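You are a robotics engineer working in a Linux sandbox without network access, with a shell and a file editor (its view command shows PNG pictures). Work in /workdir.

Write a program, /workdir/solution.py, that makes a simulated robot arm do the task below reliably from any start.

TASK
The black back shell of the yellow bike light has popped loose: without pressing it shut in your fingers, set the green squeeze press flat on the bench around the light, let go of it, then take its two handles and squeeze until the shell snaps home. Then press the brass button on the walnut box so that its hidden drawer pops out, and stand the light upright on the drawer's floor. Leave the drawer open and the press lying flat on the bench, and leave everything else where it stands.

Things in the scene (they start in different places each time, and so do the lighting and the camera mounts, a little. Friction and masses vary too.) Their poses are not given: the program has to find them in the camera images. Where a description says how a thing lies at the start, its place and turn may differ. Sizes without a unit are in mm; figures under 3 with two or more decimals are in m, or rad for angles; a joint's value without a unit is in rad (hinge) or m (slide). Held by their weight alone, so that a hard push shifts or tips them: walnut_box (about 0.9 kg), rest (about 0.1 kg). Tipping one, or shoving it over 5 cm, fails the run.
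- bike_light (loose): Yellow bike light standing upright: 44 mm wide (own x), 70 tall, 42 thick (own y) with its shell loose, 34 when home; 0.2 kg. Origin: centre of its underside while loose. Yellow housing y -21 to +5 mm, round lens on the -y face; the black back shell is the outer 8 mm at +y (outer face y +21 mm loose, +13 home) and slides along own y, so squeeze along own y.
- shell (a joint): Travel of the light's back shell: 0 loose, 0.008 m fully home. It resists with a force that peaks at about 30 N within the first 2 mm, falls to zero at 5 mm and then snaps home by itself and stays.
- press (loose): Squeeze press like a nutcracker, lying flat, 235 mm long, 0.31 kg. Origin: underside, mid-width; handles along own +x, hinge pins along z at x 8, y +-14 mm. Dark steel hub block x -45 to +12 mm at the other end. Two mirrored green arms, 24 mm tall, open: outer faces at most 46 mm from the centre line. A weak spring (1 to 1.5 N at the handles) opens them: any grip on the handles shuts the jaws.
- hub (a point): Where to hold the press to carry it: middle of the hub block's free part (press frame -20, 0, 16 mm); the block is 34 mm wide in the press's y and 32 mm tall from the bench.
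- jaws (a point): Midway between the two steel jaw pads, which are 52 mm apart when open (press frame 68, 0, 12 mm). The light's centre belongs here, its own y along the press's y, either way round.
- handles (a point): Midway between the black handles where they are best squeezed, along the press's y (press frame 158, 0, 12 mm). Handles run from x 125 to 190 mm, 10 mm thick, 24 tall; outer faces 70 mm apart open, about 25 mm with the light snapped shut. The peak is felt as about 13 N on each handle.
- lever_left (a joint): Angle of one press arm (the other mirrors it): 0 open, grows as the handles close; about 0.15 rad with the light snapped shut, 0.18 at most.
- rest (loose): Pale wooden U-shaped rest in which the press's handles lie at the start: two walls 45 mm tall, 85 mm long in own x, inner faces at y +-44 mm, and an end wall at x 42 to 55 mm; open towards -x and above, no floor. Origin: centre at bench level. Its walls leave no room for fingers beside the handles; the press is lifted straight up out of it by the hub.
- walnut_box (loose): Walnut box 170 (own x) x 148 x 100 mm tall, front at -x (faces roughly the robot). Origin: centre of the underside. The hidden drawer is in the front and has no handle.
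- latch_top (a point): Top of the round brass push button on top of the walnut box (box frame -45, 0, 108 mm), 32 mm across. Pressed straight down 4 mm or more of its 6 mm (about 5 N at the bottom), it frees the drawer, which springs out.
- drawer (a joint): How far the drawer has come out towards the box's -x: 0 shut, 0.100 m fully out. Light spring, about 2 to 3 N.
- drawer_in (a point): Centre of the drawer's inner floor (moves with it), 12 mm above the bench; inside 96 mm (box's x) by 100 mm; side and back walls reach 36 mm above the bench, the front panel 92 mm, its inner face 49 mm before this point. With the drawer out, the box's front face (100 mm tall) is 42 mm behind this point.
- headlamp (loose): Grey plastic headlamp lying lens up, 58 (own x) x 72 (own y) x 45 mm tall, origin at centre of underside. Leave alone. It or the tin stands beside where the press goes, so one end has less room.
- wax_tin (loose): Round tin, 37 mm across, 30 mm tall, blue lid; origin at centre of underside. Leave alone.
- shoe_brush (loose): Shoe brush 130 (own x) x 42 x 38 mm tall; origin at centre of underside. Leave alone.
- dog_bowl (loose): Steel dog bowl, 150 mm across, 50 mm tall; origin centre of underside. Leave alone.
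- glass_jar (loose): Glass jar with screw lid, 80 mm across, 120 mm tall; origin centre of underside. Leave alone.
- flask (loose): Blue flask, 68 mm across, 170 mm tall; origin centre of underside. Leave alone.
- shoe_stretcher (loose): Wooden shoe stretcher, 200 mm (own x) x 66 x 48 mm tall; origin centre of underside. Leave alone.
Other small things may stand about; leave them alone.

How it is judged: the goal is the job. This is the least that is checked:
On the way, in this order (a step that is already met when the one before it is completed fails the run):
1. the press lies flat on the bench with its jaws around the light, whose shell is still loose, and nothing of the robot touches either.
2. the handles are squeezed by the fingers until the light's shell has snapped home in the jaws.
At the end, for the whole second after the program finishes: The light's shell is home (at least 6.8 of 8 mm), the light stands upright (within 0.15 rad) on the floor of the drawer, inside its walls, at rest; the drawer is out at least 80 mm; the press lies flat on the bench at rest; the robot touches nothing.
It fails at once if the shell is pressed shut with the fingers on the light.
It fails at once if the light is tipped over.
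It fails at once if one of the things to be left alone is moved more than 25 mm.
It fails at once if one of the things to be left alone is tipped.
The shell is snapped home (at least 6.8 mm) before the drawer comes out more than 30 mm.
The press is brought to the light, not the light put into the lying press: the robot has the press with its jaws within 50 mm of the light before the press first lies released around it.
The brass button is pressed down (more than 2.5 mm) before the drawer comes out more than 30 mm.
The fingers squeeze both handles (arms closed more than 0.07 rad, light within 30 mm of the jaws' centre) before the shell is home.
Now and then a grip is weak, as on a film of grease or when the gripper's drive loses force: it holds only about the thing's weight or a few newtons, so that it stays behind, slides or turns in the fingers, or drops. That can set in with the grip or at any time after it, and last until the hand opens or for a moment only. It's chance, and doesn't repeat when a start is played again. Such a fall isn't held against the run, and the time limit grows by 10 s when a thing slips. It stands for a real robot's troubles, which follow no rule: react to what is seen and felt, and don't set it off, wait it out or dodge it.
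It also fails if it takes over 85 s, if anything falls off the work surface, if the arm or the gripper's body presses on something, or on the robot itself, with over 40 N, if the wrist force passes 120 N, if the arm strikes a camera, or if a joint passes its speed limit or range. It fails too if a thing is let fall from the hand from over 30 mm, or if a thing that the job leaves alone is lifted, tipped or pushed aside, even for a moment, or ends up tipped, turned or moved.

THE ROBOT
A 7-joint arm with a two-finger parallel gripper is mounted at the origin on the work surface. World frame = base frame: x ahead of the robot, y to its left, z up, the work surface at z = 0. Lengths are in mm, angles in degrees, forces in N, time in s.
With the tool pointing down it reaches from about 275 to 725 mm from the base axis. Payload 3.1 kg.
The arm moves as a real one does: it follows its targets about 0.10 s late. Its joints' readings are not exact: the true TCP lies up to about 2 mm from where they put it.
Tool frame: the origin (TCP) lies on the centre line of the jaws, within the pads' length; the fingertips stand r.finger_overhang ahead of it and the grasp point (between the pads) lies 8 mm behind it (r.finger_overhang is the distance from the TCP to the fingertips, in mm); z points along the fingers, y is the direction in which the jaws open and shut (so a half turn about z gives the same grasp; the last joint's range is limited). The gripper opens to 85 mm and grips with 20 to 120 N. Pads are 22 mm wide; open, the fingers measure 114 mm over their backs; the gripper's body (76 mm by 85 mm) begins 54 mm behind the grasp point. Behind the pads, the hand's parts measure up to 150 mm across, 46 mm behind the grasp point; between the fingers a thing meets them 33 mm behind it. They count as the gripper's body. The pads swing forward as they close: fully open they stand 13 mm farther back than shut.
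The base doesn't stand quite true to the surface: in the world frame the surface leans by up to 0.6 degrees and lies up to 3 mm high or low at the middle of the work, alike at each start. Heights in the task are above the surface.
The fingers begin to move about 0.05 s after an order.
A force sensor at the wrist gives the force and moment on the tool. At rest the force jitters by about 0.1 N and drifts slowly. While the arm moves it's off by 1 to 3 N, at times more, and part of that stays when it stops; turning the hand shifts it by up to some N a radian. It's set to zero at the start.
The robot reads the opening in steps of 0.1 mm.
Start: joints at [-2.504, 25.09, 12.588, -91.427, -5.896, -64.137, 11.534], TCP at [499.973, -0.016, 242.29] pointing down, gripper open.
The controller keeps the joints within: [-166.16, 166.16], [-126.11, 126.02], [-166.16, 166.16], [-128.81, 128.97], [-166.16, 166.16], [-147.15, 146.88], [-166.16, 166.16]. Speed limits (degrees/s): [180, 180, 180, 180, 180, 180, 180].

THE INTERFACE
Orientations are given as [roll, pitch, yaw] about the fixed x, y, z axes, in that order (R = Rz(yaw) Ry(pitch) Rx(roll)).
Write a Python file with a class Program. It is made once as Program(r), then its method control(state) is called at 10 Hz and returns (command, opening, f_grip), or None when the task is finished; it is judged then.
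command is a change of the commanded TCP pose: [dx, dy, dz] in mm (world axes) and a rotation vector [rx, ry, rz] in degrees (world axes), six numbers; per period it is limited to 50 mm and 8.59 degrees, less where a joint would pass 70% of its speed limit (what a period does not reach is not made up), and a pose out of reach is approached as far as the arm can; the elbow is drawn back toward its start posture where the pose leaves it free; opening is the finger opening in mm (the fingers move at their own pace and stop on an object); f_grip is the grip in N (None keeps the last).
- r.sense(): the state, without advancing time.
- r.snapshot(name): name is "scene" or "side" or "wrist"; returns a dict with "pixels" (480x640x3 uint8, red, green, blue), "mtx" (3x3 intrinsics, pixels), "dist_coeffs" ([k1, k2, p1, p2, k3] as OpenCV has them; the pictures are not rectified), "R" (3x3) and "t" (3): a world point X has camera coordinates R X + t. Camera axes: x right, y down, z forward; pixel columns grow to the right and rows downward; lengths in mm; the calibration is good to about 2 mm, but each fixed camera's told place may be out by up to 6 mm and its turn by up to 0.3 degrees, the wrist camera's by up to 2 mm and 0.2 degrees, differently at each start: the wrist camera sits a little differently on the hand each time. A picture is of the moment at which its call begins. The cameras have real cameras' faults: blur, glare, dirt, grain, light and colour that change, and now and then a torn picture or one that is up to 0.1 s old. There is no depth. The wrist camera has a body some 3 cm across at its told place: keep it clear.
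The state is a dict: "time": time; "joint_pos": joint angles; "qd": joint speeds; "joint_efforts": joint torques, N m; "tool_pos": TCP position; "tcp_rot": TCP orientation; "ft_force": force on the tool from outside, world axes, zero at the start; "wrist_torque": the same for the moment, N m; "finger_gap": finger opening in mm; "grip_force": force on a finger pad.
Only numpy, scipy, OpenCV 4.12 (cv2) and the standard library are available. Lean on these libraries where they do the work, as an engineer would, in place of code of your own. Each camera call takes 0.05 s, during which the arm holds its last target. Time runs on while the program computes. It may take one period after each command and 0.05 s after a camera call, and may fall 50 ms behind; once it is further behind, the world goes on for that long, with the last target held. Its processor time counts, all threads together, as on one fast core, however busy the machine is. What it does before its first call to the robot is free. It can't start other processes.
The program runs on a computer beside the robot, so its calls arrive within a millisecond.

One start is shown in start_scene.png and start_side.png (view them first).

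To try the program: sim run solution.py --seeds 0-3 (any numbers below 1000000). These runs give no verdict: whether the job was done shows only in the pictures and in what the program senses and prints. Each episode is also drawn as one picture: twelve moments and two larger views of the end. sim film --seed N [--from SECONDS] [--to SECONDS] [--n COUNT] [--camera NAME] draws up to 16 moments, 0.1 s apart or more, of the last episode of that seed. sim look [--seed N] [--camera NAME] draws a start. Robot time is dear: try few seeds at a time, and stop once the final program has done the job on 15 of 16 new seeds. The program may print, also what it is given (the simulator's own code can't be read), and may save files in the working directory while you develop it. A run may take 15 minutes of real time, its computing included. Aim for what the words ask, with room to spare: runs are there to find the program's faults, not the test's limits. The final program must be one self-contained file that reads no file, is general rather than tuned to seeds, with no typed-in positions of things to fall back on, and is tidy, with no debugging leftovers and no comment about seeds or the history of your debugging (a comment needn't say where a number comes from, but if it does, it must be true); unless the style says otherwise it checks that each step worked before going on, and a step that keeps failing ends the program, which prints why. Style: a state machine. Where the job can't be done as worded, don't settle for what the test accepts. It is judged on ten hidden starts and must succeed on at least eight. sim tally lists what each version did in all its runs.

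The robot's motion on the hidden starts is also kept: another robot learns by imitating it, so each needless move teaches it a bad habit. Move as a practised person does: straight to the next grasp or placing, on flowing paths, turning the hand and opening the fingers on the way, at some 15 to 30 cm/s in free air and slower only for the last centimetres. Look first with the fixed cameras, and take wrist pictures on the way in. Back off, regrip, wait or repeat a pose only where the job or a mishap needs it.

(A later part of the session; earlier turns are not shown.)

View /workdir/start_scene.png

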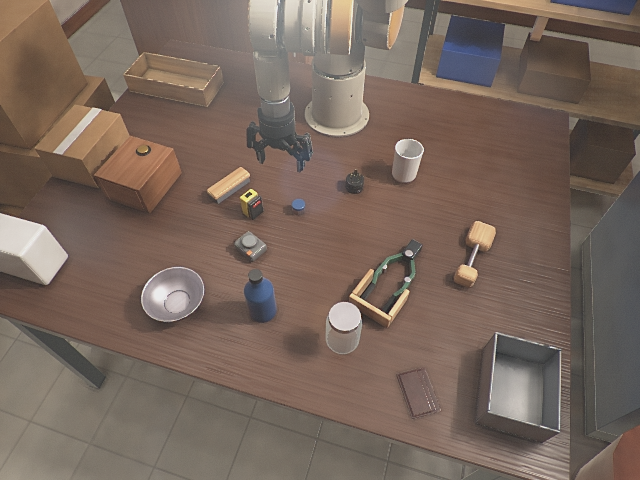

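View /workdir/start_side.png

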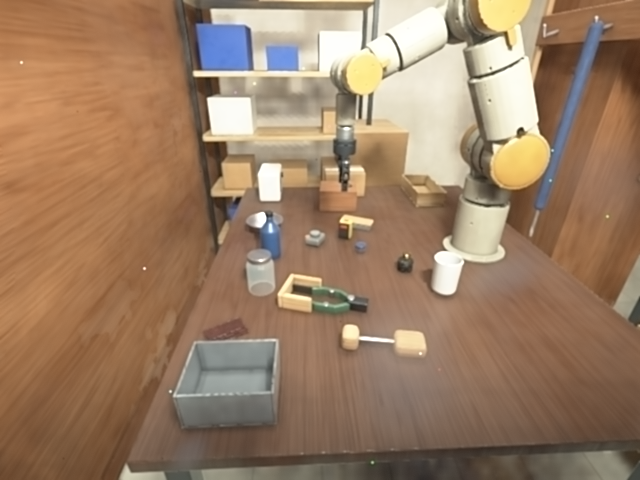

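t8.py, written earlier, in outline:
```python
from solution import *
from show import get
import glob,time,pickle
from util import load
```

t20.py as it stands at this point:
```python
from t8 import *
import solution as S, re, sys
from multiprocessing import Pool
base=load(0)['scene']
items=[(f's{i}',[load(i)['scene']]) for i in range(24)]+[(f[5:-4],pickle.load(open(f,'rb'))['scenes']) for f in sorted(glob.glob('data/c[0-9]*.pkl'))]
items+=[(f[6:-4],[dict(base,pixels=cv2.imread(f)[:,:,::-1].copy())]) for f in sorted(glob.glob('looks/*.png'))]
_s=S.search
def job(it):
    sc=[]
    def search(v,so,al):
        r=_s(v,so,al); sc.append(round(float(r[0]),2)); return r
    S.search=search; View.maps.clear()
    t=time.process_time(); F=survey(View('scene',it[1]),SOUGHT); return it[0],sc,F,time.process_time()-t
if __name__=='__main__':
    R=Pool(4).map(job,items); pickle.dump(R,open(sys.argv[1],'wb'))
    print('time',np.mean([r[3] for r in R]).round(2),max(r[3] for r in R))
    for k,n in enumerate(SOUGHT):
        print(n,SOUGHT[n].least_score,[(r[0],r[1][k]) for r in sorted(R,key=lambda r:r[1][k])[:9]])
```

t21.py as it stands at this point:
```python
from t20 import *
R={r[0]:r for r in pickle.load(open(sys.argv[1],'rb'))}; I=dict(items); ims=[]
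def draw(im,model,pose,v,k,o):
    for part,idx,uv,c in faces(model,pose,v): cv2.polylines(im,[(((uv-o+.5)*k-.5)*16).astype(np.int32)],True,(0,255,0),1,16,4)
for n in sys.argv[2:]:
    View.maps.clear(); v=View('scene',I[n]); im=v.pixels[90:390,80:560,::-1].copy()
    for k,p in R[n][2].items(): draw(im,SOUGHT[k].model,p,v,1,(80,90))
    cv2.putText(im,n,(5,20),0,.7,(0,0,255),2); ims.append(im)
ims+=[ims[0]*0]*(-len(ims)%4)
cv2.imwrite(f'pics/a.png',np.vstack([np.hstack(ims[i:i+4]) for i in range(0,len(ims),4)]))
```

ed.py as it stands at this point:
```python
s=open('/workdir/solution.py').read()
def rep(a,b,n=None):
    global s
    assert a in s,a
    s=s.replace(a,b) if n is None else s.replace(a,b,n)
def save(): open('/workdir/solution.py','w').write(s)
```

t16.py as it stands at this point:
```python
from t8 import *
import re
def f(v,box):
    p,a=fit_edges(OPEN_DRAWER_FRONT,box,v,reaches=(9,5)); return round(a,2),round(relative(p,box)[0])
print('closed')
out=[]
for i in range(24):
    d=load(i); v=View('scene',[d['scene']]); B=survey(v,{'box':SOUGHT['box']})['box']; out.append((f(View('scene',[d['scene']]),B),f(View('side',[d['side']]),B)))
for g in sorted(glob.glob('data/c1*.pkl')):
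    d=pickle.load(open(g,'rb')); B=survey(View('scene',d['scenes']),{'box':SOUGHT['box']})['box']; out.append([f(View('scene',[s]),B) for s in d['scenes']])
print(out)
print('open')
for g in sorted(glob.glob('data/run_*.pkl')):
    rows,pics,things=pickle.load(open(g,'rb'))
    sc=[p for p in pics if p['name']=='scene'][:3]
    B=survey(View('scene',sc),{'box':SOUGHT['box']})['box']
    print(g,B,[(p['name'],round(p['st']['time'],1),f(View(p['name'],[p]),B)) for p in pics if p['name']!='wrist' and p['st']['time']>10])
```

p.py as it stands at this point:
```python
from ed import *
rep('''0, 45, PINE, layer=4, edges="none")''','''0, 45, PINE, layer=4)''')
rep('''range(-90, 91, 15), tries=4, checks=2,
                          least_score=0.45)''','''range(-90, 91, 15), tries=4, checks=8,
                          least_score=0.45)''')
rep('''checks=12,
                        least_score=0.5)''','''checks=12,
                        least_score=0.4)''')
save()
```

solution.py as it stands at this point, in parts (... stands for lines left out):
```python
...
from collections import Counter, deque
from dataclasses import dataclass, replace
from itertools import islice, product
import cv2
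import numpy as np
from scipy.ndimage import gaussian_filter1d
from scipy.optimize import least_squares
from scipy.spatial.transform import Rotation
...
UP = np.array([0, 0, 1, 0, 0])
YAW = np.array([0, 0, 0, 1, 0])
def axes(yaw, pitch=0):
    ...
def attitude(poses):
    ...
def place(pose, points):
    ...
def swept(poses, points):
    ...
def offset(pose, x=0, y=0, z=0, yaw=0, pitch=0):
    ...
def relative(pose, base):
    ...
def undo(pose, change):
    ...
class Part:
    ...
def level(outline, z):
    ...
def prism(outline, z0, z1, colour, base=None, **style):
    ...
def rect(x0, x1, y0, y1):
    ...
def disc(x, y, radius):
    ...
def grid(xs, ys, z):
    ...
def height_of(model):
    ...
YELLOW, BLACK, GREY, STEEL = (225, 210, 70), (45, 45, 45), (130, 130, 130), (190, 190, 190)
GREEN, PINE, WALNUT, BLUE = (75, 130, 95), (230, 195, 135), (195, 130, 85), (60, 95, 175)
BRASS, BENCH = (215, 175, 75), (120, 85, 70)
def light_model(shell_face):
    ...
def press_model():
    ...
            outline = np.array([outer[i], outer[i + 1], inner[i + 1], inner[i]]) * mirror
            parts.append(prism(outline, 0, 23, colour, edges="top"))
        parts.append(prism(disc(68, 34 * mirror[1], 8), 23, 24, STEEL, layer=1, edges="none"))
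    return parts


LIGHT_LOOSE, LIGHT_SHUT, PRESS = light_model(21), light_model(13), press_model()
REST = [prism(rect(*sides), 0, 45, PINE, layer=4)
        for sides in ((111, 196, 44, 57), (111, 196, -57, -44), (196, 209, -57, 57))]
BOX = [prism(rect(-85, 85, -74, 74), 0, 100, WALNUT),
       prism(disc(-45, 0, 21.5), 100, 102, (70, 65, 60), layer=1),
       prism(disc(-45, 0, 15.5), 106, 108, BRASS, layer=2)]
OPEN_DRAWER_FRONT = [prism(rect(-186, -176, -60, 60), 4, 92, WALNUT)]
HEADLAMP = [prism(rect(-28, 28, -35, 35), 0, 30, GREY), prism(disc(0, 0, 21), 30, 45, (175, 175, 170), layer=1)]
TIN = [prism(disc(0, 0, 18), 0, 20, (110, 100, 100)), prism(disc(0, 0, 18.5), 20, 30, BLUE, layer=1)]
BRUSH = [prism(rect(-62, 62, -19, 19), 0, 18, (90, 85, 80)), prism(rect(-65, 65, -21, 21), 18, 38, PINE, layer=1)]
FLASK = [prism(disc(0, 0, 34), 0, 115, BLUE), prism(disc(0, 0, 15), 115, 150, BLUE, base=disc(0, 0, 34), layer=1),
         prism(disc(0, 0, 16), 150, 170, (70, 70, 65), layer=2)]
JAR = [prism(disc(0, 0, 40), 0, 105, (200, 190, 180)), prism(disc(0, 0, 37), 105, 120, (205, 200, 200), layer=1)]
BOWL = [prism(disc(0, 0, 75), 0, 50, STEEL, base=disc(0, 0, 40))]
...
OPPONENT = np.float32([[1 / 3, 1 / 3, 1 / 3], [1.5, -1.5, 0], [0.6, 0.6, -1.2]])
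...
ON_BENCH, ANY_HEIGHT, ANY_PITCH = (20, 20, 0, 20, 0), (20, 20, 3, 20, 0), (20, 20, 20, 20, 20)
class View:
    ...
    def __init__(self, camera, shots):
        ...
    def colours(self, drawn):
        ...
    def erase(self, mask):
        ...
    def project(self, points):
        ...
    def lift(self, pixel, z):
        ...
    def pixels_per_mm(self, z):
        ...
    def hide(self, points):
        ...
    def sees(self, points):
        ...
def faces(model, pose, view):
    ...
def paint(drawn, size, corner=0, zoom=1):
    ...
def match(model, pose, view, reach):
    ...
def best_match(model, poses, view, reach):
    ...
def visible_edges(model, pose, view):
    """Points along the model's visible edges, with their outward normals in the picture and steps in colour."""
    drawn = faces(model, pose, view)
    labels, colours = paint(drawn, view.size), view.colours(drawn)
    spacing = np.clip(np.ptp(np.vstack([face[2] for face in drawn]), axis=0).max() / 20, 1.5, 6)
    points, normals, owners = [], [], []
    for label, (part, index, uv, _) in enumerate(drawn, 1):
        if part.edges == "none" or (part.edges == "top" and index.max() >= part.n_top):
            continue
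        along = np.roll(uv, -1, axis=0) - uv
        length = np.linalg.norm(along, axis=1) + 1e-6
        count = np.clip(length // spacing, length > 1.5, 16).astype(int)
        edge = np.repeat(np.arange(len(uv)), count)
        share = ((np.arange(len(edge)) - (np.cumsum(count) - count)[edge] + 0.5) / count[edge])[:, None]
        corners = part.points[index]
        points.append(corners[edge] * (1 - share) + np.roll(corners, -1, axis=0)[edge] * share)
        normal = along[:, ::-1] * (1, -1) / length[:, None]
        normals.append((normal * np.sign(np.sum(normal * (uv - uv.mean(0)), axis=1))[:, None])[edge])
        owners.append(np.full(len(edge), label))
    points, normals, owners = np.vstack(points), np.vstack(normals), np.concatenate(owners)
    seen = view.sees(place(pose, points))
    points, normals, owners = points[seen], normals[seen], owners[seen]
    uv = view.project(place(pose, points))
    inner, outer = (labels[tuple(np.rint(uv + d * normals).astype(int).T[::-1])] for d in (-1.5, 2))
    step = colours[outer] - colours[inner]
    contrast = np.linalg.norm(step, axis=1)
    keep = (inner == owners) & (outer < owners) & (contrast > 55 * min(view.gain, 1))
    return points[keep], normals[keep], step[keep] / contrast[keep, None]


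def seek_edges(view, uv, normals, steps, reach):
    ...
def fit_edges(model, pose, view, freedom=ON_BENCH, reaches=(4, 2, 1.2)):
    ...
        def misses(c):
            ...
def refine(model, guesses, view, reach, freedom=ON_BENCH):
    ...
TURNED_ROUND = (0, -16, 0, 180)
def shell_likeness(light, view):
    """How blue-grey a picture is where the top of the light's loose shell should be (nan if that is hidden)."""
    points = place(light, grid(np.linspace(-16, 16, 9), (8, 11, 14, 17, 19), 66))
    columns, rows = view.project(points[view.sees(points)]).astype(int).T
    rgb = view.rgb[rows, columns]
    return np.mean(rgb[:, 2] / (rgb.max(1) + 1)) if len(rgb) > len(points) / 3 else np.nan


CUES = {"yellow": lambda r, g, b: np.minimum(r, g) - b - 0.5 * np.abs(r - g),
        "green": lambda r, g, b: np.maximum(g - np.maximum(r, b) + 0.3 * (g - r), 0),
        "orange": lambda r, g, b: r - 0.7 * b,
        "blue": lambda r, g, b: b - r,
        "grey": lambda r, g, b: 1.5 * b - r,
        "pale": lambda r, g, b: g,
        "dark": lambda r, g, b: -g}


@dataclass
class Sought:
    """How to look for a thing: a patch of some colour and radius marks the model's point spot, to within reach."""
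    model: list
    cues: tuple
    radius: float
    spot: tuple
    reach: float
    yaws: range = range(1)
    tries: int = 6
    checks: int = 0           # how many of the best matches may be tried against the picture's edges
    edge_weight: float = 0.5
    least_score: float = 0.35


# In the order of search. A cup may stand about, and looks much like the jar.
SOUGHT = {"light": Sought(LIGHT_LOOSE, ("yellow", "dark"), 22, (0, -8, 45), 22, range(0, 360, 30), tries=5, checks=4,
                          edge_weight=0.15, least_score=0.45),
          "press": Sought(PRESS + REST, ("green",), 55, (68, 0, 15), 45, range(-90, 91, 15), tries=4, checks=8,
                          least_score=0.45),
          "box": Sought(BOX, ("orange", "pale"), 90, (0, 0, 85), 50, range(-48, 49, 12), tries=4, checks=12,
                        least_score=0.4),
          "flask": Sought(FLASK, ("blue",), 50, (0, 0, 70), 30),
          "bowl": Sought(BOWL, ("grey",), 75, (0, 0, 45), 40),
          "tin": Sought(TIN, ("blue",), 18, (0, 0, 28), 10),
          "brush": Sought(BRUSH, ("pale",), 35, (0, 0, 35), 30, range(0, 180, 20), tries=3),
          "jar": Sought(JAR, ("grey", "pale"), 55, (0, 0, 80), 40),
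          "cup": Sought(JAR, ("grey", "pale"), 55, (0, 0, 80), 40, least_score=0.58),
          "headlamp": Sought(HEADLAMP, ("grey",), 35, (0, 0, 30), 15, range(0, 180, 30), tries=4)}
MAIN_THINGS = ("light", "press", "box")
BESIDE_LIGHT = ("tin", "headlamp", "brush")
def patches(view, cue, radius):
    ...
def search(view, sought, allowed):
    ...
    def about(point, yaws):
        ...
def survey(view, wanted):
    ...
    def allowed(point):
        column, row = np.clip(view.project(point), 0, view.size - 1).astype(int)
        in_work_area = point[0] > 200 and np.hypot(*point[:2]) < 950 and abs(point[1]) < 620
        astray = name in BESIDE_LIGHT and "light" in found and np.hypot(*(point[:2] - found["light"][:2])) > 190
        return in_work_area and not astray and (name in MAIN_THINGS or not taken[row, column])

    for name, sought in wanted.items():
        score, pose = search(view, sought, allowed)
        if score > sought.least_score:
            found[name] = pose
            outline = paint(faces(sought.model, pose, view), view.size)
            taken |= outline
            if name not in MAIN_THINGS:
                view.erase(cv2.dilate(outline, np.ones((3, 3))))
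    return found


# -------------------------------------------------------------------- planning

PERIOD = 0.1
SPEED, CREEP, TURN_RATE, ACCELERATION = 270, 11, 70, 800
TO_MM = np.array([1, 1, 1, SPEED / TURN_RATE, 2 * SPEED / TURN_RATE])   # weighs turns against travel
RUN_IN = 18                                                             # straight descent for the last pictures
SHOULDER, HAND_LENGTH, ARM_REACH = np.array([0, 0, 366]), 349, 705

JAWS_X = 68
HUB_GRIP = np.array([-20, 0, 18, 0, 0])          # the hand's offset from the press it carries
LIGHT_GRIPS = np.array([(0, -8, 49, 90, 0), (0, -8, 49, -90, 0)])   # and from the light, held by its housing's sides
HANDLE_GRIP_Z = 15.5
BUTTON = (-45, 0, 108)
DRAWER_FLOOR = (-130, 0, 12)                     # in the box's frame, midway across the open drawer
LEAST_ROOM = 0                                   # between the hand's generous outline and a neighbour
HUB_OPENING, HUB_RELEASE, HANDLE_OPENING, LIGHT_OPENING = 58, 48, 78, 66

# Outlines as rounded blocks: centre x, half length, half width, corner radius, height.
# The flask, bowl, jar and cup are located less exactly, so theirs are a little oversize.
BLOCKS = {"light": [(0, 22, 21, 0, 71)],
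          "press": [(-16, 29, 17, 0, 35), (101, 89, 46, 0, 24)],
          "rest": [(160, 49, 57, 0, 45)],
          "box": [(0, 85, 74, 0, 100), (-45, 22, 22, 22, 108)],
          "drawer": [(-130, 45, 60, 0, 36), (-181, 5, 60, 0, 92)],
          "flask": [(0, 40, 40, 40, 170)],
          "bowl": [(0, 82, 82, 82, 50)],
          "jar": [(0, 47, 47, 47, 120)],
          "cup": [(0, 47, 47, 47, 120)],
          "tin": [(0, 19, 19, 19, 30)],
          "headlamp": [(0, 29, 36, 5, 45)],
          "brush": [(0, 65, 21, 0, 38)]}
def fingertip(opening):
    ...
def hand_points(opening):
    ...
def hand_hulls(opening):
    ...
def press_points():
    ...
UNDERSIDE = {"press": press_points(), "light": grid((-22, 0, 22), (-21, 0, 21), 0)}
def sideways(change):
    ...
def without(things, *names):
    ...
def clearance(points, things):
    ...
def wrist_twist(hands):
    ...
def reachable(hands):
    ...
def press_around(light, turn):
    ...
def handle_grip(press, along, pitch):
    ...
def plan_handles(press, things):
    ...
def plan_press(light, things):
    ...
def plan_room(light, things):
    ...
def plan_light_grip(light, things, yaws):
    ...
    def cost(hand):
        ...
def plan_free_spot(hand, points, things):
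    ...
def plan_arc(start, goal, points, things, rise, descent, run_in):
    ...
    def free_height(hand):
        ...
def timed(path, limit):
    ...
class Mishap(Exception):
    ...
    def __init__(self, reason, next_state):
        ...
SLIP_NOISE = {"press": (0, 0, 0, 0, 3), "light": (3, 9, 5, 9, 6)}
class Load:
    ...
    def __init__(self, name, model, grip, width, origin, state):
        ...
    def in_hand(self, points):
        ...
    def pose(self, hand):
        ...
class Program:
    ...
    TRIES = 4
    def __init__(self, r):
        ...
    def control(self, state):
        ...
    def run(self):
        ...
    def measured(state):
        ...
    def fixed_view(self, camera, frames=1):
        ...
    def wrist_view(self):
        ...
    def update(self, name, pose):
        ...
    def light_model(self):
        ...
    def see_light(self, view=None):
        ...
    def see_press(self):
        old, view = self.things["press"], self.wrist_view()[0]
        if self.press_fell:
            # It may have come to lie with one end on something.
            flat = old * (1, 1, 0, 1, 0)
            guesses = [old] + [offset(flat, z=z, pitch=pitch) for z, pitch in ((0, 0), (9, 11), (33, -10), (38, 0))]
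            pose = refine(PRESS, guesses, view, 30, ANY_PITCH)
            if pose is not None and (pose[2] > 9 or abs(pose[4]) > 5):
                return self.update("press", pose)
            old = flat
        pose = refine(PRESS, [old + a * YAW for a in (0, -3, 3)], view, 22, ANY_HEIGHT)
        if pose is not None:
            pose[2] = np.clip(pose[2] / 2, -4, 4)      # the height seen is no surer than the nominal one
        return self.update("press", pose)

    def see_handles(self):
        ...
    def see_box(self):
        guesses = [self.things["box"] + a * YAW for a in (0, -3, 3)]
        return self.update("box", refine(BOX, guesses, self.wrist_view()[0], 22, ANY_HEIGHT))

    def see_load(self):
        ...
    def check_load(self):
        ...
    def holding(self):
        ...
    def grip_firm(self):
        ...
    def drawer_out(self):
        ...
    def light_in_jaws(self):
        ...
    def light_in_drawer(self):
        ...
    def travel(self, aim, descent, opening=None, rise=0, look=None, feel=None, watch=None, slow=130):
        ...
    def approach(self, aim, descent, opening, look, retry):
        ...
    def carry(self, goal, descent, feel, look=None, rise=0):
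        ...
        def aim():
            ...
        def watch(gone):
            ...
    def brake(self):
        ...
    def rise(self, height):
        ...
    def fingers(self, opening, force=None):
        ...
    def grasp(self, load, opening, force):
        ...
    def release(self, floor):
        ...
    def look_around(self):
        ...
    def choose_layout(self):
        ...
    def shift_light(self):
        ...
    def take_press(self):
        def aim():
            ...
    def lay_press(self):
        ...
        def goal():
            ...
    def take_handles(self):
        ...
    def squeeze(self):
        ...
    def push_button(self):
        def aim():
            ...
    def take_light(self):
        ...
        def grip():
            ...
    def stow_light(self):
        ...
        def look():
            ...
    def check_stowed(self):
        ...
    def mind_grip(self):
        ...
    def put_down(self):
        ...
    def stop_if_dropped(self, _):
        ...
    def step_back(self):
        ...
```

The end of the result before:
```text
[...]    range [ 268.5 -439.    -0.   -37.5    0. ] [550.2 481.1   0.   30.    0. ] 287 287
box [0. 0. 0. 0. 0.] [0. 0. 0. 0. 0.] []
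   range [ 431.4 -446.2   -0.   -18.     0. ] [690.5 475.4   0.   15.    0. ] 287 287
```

```bash
cd /workdir && cat > t23.py <<'E'
from t8 import *
import solution as S
T=[];seen=set()
for f in sorted(glob.glob('data/run_*.pkl')):
    rows,pics,things=pickle.load(open(f,'rb')); sc=[p for p in pics if p['name']=='scene'][:3]
    key=tuple(np.round(sc[0]['t'],1))
    if key in seen: continue
    View.maps.clear(); P=survey(View('scene',sc),{'press':SOUGHT['press']})['press']; best=None
    for p in pics:
        if p['name']=='wrist' and 55<p['st']['finger_gap']<60 and np.hypot(*(p['st']['tool_pos'][:2]-place(P,(-20,0,0))[:2]))<25 and p['st']['time']<9:
            q=refine(PRESS,[P+a*YAW for a in (0,-3,3)],wv(p)[0],22,ANY_HEIGHT)
            if q is not None and (best is None or p['st']['time']<tb+.5): best=q; tb=p['st']['time']
    if best is not None: seen.add(key); T.append((sc,best))
print(len(T))
for sh in (0,-5,-8):
  for e in ('none','top','all'):
    R=[prism(rect(*s)+(sh,0),0,45,PINE,layer=4,edges=e) for s in ((111,196,44,57),(111,196,-57,-44),(196,209,-57,57))]
    so=replace(SOUGHT['press'],model=PRESS+R); E=[];sc_=[]
    for sc,q in T:
        View.maps.clear(); s,p=search(View('scene',sc),so,lambda p:p[0]>200); E.append(relative(p,q)[[0,1,3]]); sc_.append(s)
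    E=np.array(E); print(sh,e,E.mean(0),E.std(0),np.abs(E).max(0),round(np.mean(sc_),2),round(min(sc_),2))
E
python3 t23.py
```

```text
17
0 none [ 2.6  0.9 -0.6] [4.9 5.  0.7] [10.5  9.5  1.7] 0.83 0.7
0 top [0.1 0.  0.6] [5.  4.6 1.6] [10.9 10.2  4.1] 0.83 0.71
0 all [-0.7  0.5  0.1] [5.3 4.9 1.5] [11.7 10.4  3.3] 0.74 0.67
-5 none [ 2.6  1.  -0.7] [5.  5.  0.6] [10.5  9.5  1.6] 0.84 0.71
-5 top [3.9 0.2 0.5] [4.9 4.5 1.6] [11.   9.3  4. ] 0.83 0.74
-5 all [2.6 0.2 0.2] [5.5 4.7 1.5] [10.9  9.7  3.5] 0.78 0.7
-8 none [ 2.6  1.  -0.7] [4.9 4.9 0.6] [10.6  9.2  1.4] 0.84 0.72
-8 top [6.1 0.5 0.5] [5.  4.7 1.5] [13.1  8.5  3.2] 0.82 0.69
-8 all [3.4 0.1 0.3] [5.2 4.7 1.7] [12.   9.7  3.7] 0.77 0.7
```

```bash
cd /workdir && cp solution.py sol_a.py
sed -i 's/0, 45, PINE, layer=4)/0, 45, PINE, layer=4, edges="top")/' solution.py; python3 t20.py data/sv2.pk | sed -n 1,4p
sed -i 's/0, 45, PINE, layer=4, edges="top")/0, 45, PINE, layer=4, edges="none")/; s/for d in (-1.5, 2))/for d in (-1, 2))/' solution.py; python3 t20.py data/sv3.pk | sed -n 1,4p; python3 t23.py | sed -n 1,4p
python3 - <<'E'
from t8 import *
A,B,C=[{r[0]:r[2] for r in pickle.load(open(f'data/sv{i}.pk','rb'))} for i in (0,2,3)]
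for X,Y in ((A,B),(A,C),(B,C)):
  for n in MAIN_THINGS:
    D=[(k,relative(Y[k][n],X[k][n])) for k in X if n in X[k] and n in Y[k]]
    a=np.array([d for _,d in D]); print(n,len(D),a.mean(0),a.std(0),[(k,d[[0,1,3]]) for k,d in D if np.hypot(*d[:2])>14 or abs(d[3])>6])
E
```

```text
time 0.76 0.9275153159999991
light 0.45 [('146', 0.47), ('c146', 0.51), ('456', 0.51), ('399', 0.58), ('131', 0.6), ('110', 0.61), ('361', 0.61), ('413', 0.61), ('120', 0.62)]
press 0.45 [('351', 0.47), ('113', 0.48), ('134', 0.48), ('176', 0.5), ('109', 0.51), ('100', 0.52), ('318', 0.52), ('433', 0.52), ('312', 0.53)]
box 0.4 [('334', 0.41), ('395', 0.51), ('146', 0.52), ('378', 0.53), ('391', 0.53), ('364', 0.54), ('373', 0.54), ('420', 0.54), ('375', 0.55)]
time 0.72 0.844190515
light 0.45 [('146', 0.46), ('c146', 0.5), ('456', 0.51), ('399', 0.58), ('131', 0.6), ('110', 0.61), ('361', 0.61), ('413', 0.61), ('120', 0.62)]
press 0.45 [('128', 0.26), ('390', 0.32), ('400', 0.33), ('340', 0.36), ('113', 0.47), ('318', 0.52), ('351', 0.53), ('312', 0.56), ('433', 0.58)]
box 0.4 [('334', 0.41), ('395', 0.51), ('373', 0.52), ('146', 0.53), ('378', 0.53), ('391', 0.53), ('420', 0.54), ('375', 0.55), ('412', 0.55)]
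17
0 none [ 2.6  0.8 -0.6] [4.9 4.9 0.6] [10.5  9.5  1.2] 0.83 0.7
0 top [ 0.  -0.1  0.6] [4.9 4.6 1.5] [10.5 10.1  3.6] 0.83 0.74
0 all [-0.8  0.5  0.1] [5.3 4.9 1.5] [11.7 10.7  3.3] 0.74 0.68
light 287 [0. 0. 0. 0. 0.] [0. 0. 0. 0. 0.] []
press 280 [-6.6 -0.3  0.   0.8  0. ] [4.2 2.5 0.  1.7 0. ] [('122', array([-14.3,   0.3,  -0.2])), ('131', array([-15.9,   0.4,  -1.8])), ('144', array([-7.3, -7.6,  7.5])), ('149', array([-18.4,   1. ,   0.3])), ('312', array([ 0.5, 19.2, -7.5])), ('317', array([-15. ,   0.3,   2.3])), ('334', array([-18.8,  -1.3,   1.1])), ('343', array([-15.7,  -3.6,   3.3])), ('347', array([-15.8,   0.4,   2.3])), ('373', array([-15.3,   0.3,   0.9])), ('388', array([-15.2,   0.5,   0.3])), ('453', array([-16.2,  -3.7,   3.4]))]
box 286 [0. 0. 0. 0. 0.] [0. 0. 0. 0. 0.] []
light 287 [-0.  -0.1  0.   0.7  0. ] [ 0.3  1.   0.  10.4  0. ] [('422', array([ -1.8, -16.5, 175. ]))]
press 280 [-0.3 -2.1  0.  -0.2  0. ] [ 6.6 33.1  0.   3.7  0. ] [('169', array([-108.4, -555.1,  -61.7])), ('446', array([16.6, -1.8,  1.1]))]
box 286 [ 0.  0. -0. -0.  0.] [1.5 0.8 0.  1.1 0. ] [('423', array([ 5.6, -0.5, -6.7]))]
light 287 [-0.  -0.1  0.   0.7  0. ] [ 0.3  1.   0.  10.4  0. ] [('422', array([ -1.8, -16.5, 175. ]))]
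press 283 [ 6.3 -1.8  0.  -1.   0. ] [ 7.9 32.9  0.   4.   0. ] [('115', array([17.9,  1. , -3. ])), ('122', array([14.2, -0.3,  0.2])), ('131', array([16. , -0.1,  1.4])), ('144', array([ 7.7,  7.4, -7. ])), ('149', array([16.5,  0.2, -0.6])), ('169', array([-107.5, -552.7,  -62.2])), ('312', array([  2. , -19.1,   7.5])), ('317', array([15. , -0.9, -2.3])), ('334', array([18.8,  1. , -1.1])), ('338', array([14.3, -0.2, -3.5])), ('343', array([15.9,  2.7, -3.3])), ('347', array([15.2, -1. , -2.3])), ('373', array([15.8, -1.1, -0.6])), ('388', array([15.9, -1.3,  0.5])), ('453', array([17.6,  1.7, -1.8]))]
box 287 [ 0.   0.1 -0.   0.1  0. ] [1.5 1.6 0.  3.  0. ] [('334', array([-2.8, 23.3, 48. ])), ('423', array([ 5.6, -0.5, -6.7]))]
```

```bash
cd /workdir && sed -i 's/0, 45, PINE, layer=4, edges="none")/0, 45, PINE, layer=4, edges="top")/; s/for d in (-1, 2))/for d in (-1.5, 2))/' solution.py; python3 t21.py data/sv2.pk 334 312 144 351 113 134 176 109 422 169 128 115 451 390 400 340
```

View /workdir/pics/a.png

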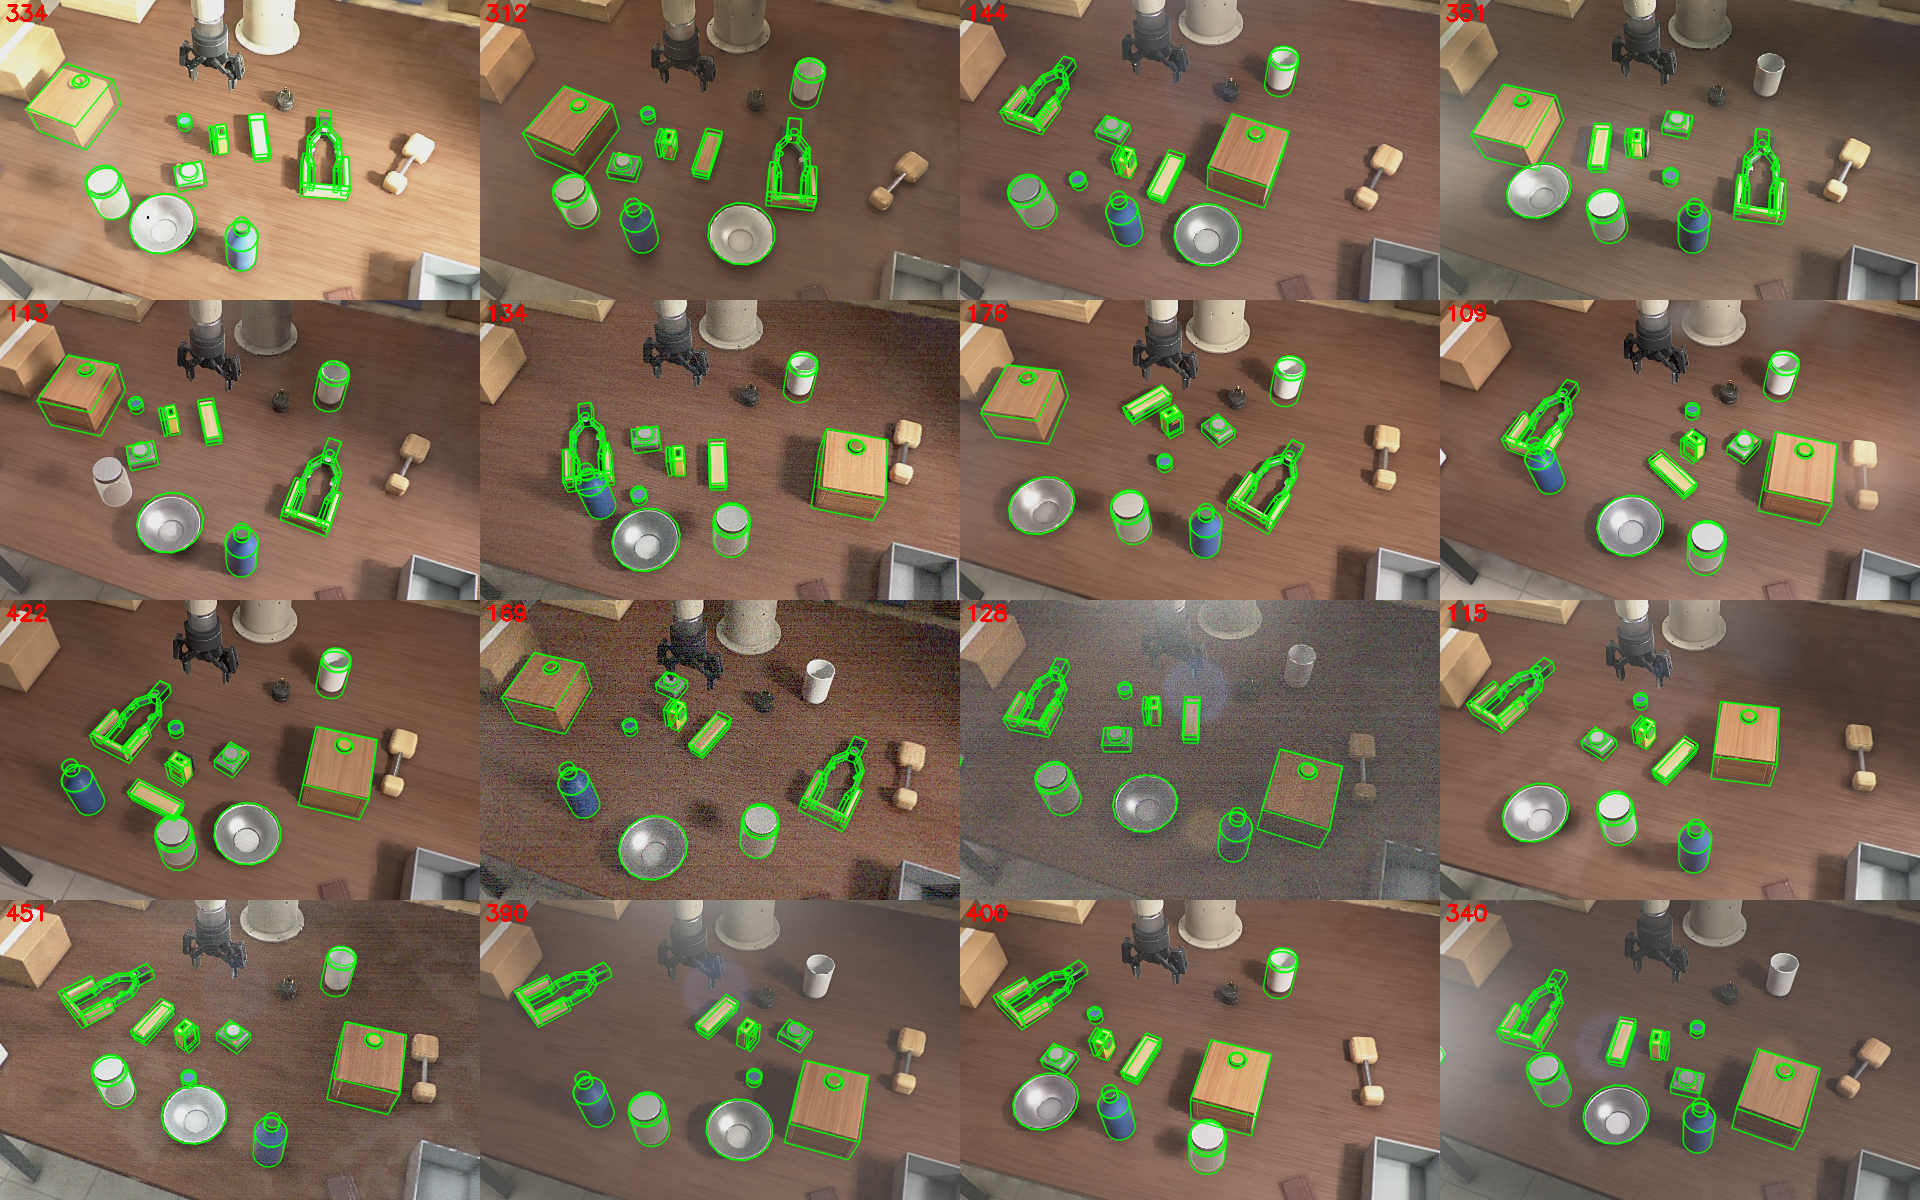

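```bash
cd /workdir && python3 - <<'E'
from t8 import *
R=pickle.load(open('data/sv2.pk','rb')); K=list(SOUGHT)
for n,sc,F,t in R:
    js=[F[k][:2] for k in ('jar','cup') if k in F]
    if not any(j[0]>480 for j in js): print('nojar',n,js,sc[7:9])
    if sum(j[0]>480 for j in js)>1: print('two',n,js,sc[7:9])
    for k in ('flask','bowl'):
        if F[k][0]<520: print(k,n,F[k])
    L=F['light']; r=[np.abs(relative(F[k],L)[:2]) for k in BESIDE_LIGHT]
    if not (all(60<x[1]<135 for x in r)): print('beside',n,r)
print(np.sort([r[1][8] for r in R])[::10])
E
```

```text
two 102 [array([802.2,  13.7]), array([ 777. , -527.8])] [0.76, 0.68]
two 115 [array([776.5,  25.5]), array([ 794.4, -516.2])] [0.8, 0.67]
two 119 [array([ 743.4, -126.9]), array([ 715.7, -560.3])] [0.83, 0.66]
two 126 [array([725.9, 204.9]), array([ 716.2, -573.9])] [0.78, 0.73]
two 128 [array([ 735.1, -517.1]), array([ 751.6, -178. ])] [0.67, 0.65]
two 132 [array([755.8,   6.5]), array([ 740.1, -546.8])] [0.79, 0.7]
two 137 [array([ 741.6, -192.6]), array([ 764.5, -514.4])] [0.69, 0.63]
two 141 [array([755.2,  -0.9]), array([ 728.8, -562.7])] [0.82, 0.79]
two 143 [array([805.1, -15.5]), array([ 736.8, -546.3])] [0.8, 0.75]
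two 146 [array([748.2,  25.2]), array([ 742.2, -520.6])] [0.79, 0.63]
two 149 [array([753.6,  24.7]), array([ 727.8, -535.5])] [0.73, 0.6]
two 153 [array([793.4, 218.9]), array([ 761.9, -537.8])] [0.79, 0.66]
two 156 [array([760.6, 224.4]), array([ 691.6, -553.5])] [0.78, 0.69]
two 157 [array([733.9, 174.8]), array([ 744.6, -541.1])] [0.76, 0.71]
two 158 [array([779.8, 153. ]), array([ 743.8, -560.9])] [0.78, 0.65]
two 160 [array([ 747.8, -541.8]), array([ 716.4, -204.4])] [0.78, 0.75]
two 169 [array([748.1, 252.8]), array([ 756.9, -530.2])] [0.7, 0.66]
two 170 [array([783.9, 201.1]), array([ 754.3, -531.9])] [0.75, 0.72]
two 171 [array([811.8,  60.7]), array([ 767.7, -514.9])] [0.81, 0.71]
two 301 [array([ 787.2, -110.6]), array([ 772.1, -498.6])] [0.77, 0.69]
two 304 [array([ 734.8, -188.2]), array([ 716.4, -551.3])] [0.77, 0.7]
two 306 [array([773.6, 194. ]), array([ 762. , -526.9])] [0.79, 0.69]
two 317 [array([791.5,  16.8]), array([ 770.8, -537.4])] [0.85, 0.61]
nojar 319 [array([239.5, 278.5])] [0.71, 0.53]
two 329 [array([785.2,  40.2]), array([ 720.6, -532. ])] [0.79, 0.68]
two 332 [array([776.4, 165.6]), array([ 747.8, -541.6])] [0.76, 0.67]
two 334 [array([ 755.4, -151.4]), array([ 760.8, -511.3])] [0.81, 0.68]
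two 335 [array([ 689.6, -147.4]), array([ 697.2, -538.6])] [0.78, 0.67]
two 336 [array([790.3,  48.9]), array([ 777.1, -516.9])] [0.7, 0.68]
two 337 [array([808.8, 205.1]), array([ 724. , -521.5])] [0.76, 0.68]
two 340 [array([ 722.5, -163.5]), array([ 717.4, -520.1])] [0.76, 0.71]
two 341 [array([798.9, 171.6]), array([ 760.6, -544.1])] [0.8, 0.66]
two 343 [array([811.3,  -1.5]), array([ 762. , -515.9])] [0.79, 0.69]
two 344 [array([ 749.2, -169.1]), array([ 762.6, -529.3])] [0.76, 0.72]
two 351 [array([777.5,   2.4]), array([ 754.3, -531.9])] [0.74, 0.7]
two 352 [array([802.8,  20.9]), array([ 772. , -520.3])] [0.79, 0.75]
two 353 [array([806.1, 224.1]), array([ 743.3, -547.4])] [0.77, 0.66]
two 354 [array([808.8, 222.6]), array([ 762.6, -518.3])] [0.76, 0.7]
two 356 [array([ 778.1, -175.7]), array([ 752.5, -524.9])] [0.79, 0.62]
two 357 [array([752.2, 181.8]), array([ 753. , -538.2])] [0.78, 0.67]
two 358 [array([ 744. , -129.2]), array([ 744.1, -527.8])] [0.78, 0.76]
two 359 [array([757. ,  11.6]), array([ 739.4, -544.6])] [0.77, 0.72]
flask 359 [359.5  14.2   0.    0.    0. ]
beside 359 [array([16.1, 45.2]), array([80.7, 88.9]), array([ 17.5, 107.1])]
two 362 [array([783.5,  55.9]), array([ 728. , -513.4])] [0.78, 0.68]
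two 368 [array([740.2,  74.5]), array([ 729.8, -531.5])] [0.79, 0.71]
two 375 [array([ 734. , -143.4]), array([ 766.5, -499.5])] [0.71, 0.69]
two 377 [array([706.4, 239.2]), array([ 746.7, -526. ])] [0.77, 0.69]
two 380 [array([751.3,  42.8]), array([ 751.3, -509.3])] [0.74, 0.64]
two 389 [array([807.3,  31.7]), array([ 739., -520.])] [0.81, 0.68]
two 390 [array([783.4,   9.3]), array([ 766.5, -510.3])] [0.77, 0.7]
two 392 [array([764.7,  12. ]), array([ 756.9, -519.3])] [0.82, 0.68]
two 399 [array([776.6,  53.6]), array([ 750.5, -528.9])] [0.8, 0.63]
two 407 [array([805. , 236.9]), array([ 766.4, -532.1])] [0.78, 0.68]
two 408 [array([ 687.4, -161.1]), array([ 709.1, -547.8])] [0.8, 0.68]
two 410 [array([791.4,  26.1]), array([ 745.2, -543.4])] [0.79, 0.76]
bowl 418 [511.7 -98.7   0.    0.    0. ]
two 420 [array([886.5,  26.5]), array([ 782.1, -513.6])] [0.84, 0.7]
two 424 [array([ 766.1, -181.2]), array([ 722.4, -550.1])] [0.8, 0.66]
two 425 [array([ 777.6, -153.8]), array([ 743.9, -549.9])] [0.76, 0.74]
two 430 [array([ 723.9, -157.9]), array([ 771.4, -528.8])] [0.77, 0.65]
two 432 [array([779.8, 153. ]), array([ 767.6, -536.7])] [0.8, 0.63]
two 433 [array([ 748.5, -533.1]), array([765.1, 207.6])] [0.74, 0.71]
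two 440 [array([841.5, 228.3]), array([ 724.6, -523.8])] [0.79, 0.69]
two 443 [array([739.6, 210.4]), array([ 735.7, -519.4])] [0.8, 0.69]
two 446 [array([786.8,  15.2]), array([ 761.3, -535.5])] [0.79, 0.68]
two 447 [array([800. , -15.1]), array([ 705.2, -544.7])] [0.82, 0.66]
two 450 [array([ 750.9, -185.8]), array([ 760.6, -544.1])] [0.78, 0.69]
two 453 [array([788.1,  66.6]), array([ 784.6, -490.5])] [0.78, 0.68]
[0.3 0.4 0.5 0.6 0.6 0.7 0.7 0.7 0.7 0.7 0.7 0.7 0.7 0.7 0.7 0.7 0.7 0.7 0.7 0.7 0.7 0.7 0.8 0.8 0.8 0.8 0.8 0.8 0.8]
```

```bash
cd /workdir && cat > p.py <<'E'
from ed import *
rep('# In the order of search. A cup may stand about, and looks much like the jar.','# In the order of search. Other pale things that stand about may be taken for the jar, so up to three are kept.')
rep('''          "cup": Sought(JAR, ("grey", "pale"), 55, (0, 0, 80), 40, least_score=0.58),
''','''          "second jar": Sought(JAR, ("grey", "pale"), 55, (0, 0, 80), 40, least_score=0.52),
          "third jar": Sought(JAR, ("grey", "pale"), 55, (0, 0, 80), 40, least_score=0.58),
''')
rep('''          "jar": [(0, 47, 47, 47, 120)],
          "cup": [(0, 47, 47, 47, 120)],
''','''          **dict.fromkeys(("jar", "second jar", "third jar"), [(0, 47, 47, 47, 120)]),
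''')
rep("# The flask, bowl, jar and cup are","# The flask, bowl and jars are")
rep('''checks=8,
                          least_score=0.45)''','''checks=8,
                          least_score=0.4)''')
rep("refine(PRESS, [old + a * YAW for a in (0, -3, 3)]","refine(PRESS, [old + a * YAW for a in (0, -3, 3, -7, 7)]")
rep('''self.things["box"] + a * YAW for a in (0, -3, 3)]''','''self.things["box"] + a * YAW for a in (0, -3, 3, -7, 7)]''')
save()
E
python3 p.py; python3 t20.py data/sv4.pk | cut -c1-170; python3 - <<'E'
from t8 import *
R=pickle.load(open('data/sv4.pk','rb')); K=list(SOUGHT); nb=0
for n,sc,F,t in R:
    js=[F[k][:2] for k in F if 'jar' in k]
    real=[j for j in js if j[0]>450 and abs(j[1])<430]
    if len(real)!=1: print('jars',n,js,sc[7:10])
    odd=[j for j in js if not(j[0]>450 and abs(j[1])<430) and not (j[1]<-470) and np.hypot(*(j-(240,280)))>70]
    if odd: print('odd',n,odd,sc[7:10])
    L=F['light']; r=[np.abs(relative(F[k],L)[:2]) for k in BESIDE_LIGHT if k in F]
    if not (len(r)==3 and all(60<x[1]<135 for x in r)): print('beside',n,r)
    F['rest']=F['press']; room,turn=plan_press(L,F)
    if room<=LEAST_ROOM:
        nb+=1; sh=plan_room(L,F); print('shift',n,round(room),sh)
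print(nb,len(R))
E
```

```text
time 0.73 0.853634989
light 0.45 [('146', 0.47), ('c146', 0.51), ('456', 0.51), ('399', 0.58), ('131', 0.6), ('110', 0.61), ('361', 0.61), ('413', 0.61), ('120', 0.62)]
press 0.4 [('351', 0.47), ('113', 0.48), ('134', 0.48), ('176', 0.5), ('109', 0.51), ('100', 0.52), ('318', 0.52), ('433', 0.52), ('312', 0.53)]
box 0.4 [('334', 0.41), ('395', 0.51), ('146', 0.52), ('378', 0.53), ('391', 0.53), ('364', 0.54), ('373', 0.54), ('420', 0.54), ('375', 0.55)]
flask 0.35 [('359', 0.49), ('128', 0.51), ('329', 0.53), ('165', 0.61), ('436', 0.61), ('100', 0.62), ('370', 0.62), ('c165', 0.63), ('433', 0.63)]
bowl 0.35 [('322', 0.52), ('316', 0.56), ('302', 0.58), ('328', 0.58), ('s20', 0.59), ('128', 0.59), ('166', 0.61), ('123', 0.62), ('449', 0.62)]
tin 0.35 [('359', 0.47), ('129', 0.52), ('c129', 0.53), ('166', 0.53), ('155', 0.58), ('c155', 0.59), ('329', 0.6), ('399', 0.72), ('162', 0.73)]
brush 0.35 [('136', 0.61), ('165', 0.61), ('148', 0.62), ('426', 0.62), ('361', 0.63), ('325', 0.64), ('354', 0.64), ('c165', 0.65), ('103', 0.65)]
jar 0.35 [('s5', 0.53), ('345', 0.55), ('135', 0.65), ('128', 0.67), ('c135', 0.68), ('123', 0.68), ('137', 0.69), ('394', 0.69), ('c123', 0.7)]
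second jar 0.52 [('129', 0.33), ('c129', 0.34), ('345', 0.35), ('c171', 0.39), ('415', 0.39), ('302', 0.4), ('458', 0.41), ('s23', 0.42), ('127', 0.42)]
third jar 0.58 [('100', 0.3), ('129', 0.33), ('362', 0.33), ('c129', 0.34), ('316', 0.34), ('357', 0.34), ('345', 0.35), ('447', 0.35), ('133', 0.36)]
headlamp 0.35 [('321', 0.29), ('345', 0.4), ('169', 0.5), ('433', 0.57), ('128', 0.58), ('156', 0.6), ('322', 0.61), ('394', 0.61), ('c156', 0.62)]
odd s5 [array([789.8, 579.6])] [0.53, 0.52, 0.53]
shift s12 -23 [-45. -15.   0.   0.   0.]
shift s14 -29 [-45.  15.   0.   0.   0.]
odd c107 [array([682.7, 451.8])] [0.85, 0.78, 0.59]
shift c107 -19 [-45.    0.    0.  -81.6   0. ]
shift c120 -23 [-75.   15.    0.   25.5   0. ]
shift c123 -44 [-60. -15.   0.   0.   0.]
shift c135 -47 [-240.   30.    0.    0.    0.]
shift 100 -4 [-30.   0.   0.   0.   0.]
shift 103 -1 [-30.    0.    0.    3.9   0. ]
shift 107 -27 [-45.   15.    0.  -73.5   0. ]
shift 120 -25 [-240.   30.    0.    0.    0.]
shift 123 -50 [-60. -30.   0.   0.   0.]
shift 125 -4 [-30.   0.   0.   0.   0.]
shift 129 -3 [-15.  15.   0.   0.   0.]
shift 135 -50 [-240.   30.    0.    0.    0.]
shift 139 -21 [-30. -15.   0.   0.   0.]
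shift 156 -3 [ 0. 15.  0.  0.  0.]
shift 174 -12 [-30. -15.   0.   0.   0.]
shift 177 -26 [-45.  15.   0.   0.   0.]
shift 178 -21 [-45.   0.   0.   0.   0.]
shift 308 -50 [-75. -30.   0.   0.   0.]
shift 310 -2 [  0. -15.   0.   0.   0.]
jars 321 [array([783.9, 218.8]), array([796.6, 126.2])] [0.84, 0.53, 0.46]
beside 321 [array([83.3, 89.3]), array([  8.5, 109.6])]
shift 323 -30 [-60.  -15.    0.  -38.6   0. ]
shift 327 -20 [-60.   0.   0.   0.   0.]
shift 330 0 [  0. -15.   0.   0.   0.]
shift 332 -26 [-60.  15.   0.   0.   0.]
shift 344 -19 [-30.  15.   0.   0.   0.]
shift 345 -2 [-120.  120.    0.    0.    0.]
shift 355 -5 [15. 15.  0.  0.  0.]
beside 359 [array([16.1, 45.2]), array([80.7, 88.9]), array([ 17.5, 107.1])]
shift 359 -18 [-15.  30.   0.   0.   0.]
shift 360 -15 [-30. -45.   0.   0.   0.]
shift 364 0 [-15.   0.   0.   0.   0.]
shift 367 -32 [-180.   60.    0.    0.    0.]
shift 368 -28 [-180.  -30.    0.    0.    0.]
shift 380 -31 [-75.   0.   0.   0.   0.]
shift 391 -50 [-90.  30.   0.   0.   0.]
shift 394 -24 [-45.   0.   0.   0.   0.]
shift 395 -28 [-45. -15.   0.   0.   0.]
shift 396 -2 [-15. -15.   0.   0.   0.]
shift 399 -31 [-60. -15.   0.   0.   0.]
shift 400 -5 [-15.  15.   0.   0.   0.]
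shift 401 -8 [-15.  15.   0.   0.   0.]
shift 409 -20 [15. 45.  0.  0.  0.]
shift 413 -23 [-90.  30.   0.   0.   0.]
shift 424 -6 [-15.  45.   0.   0.   0.]
shift 436 -15 [-30.  15.   0.   0.   0.]
shift 446 0 [  0. -15.   0.   0.   0.]
shift 448 -3 [-30.   0.   0.   0.   0.]
jars 452 [array([ 750.1, -131.5]), array([265. , 285.3]), array([885. , -27.8])] [0.78, 0.77, 0.68]
shift 453 -1 [  0. -15.   0.   0.   0.]
shift 456 -32 [-75. -15.   0.   0.   0.]
shift 457 -2 [-45.  -15.    0.   84.2   0. ]
shift 459 -2 [-15.   0.   0.   0.   0.]
51 287
```

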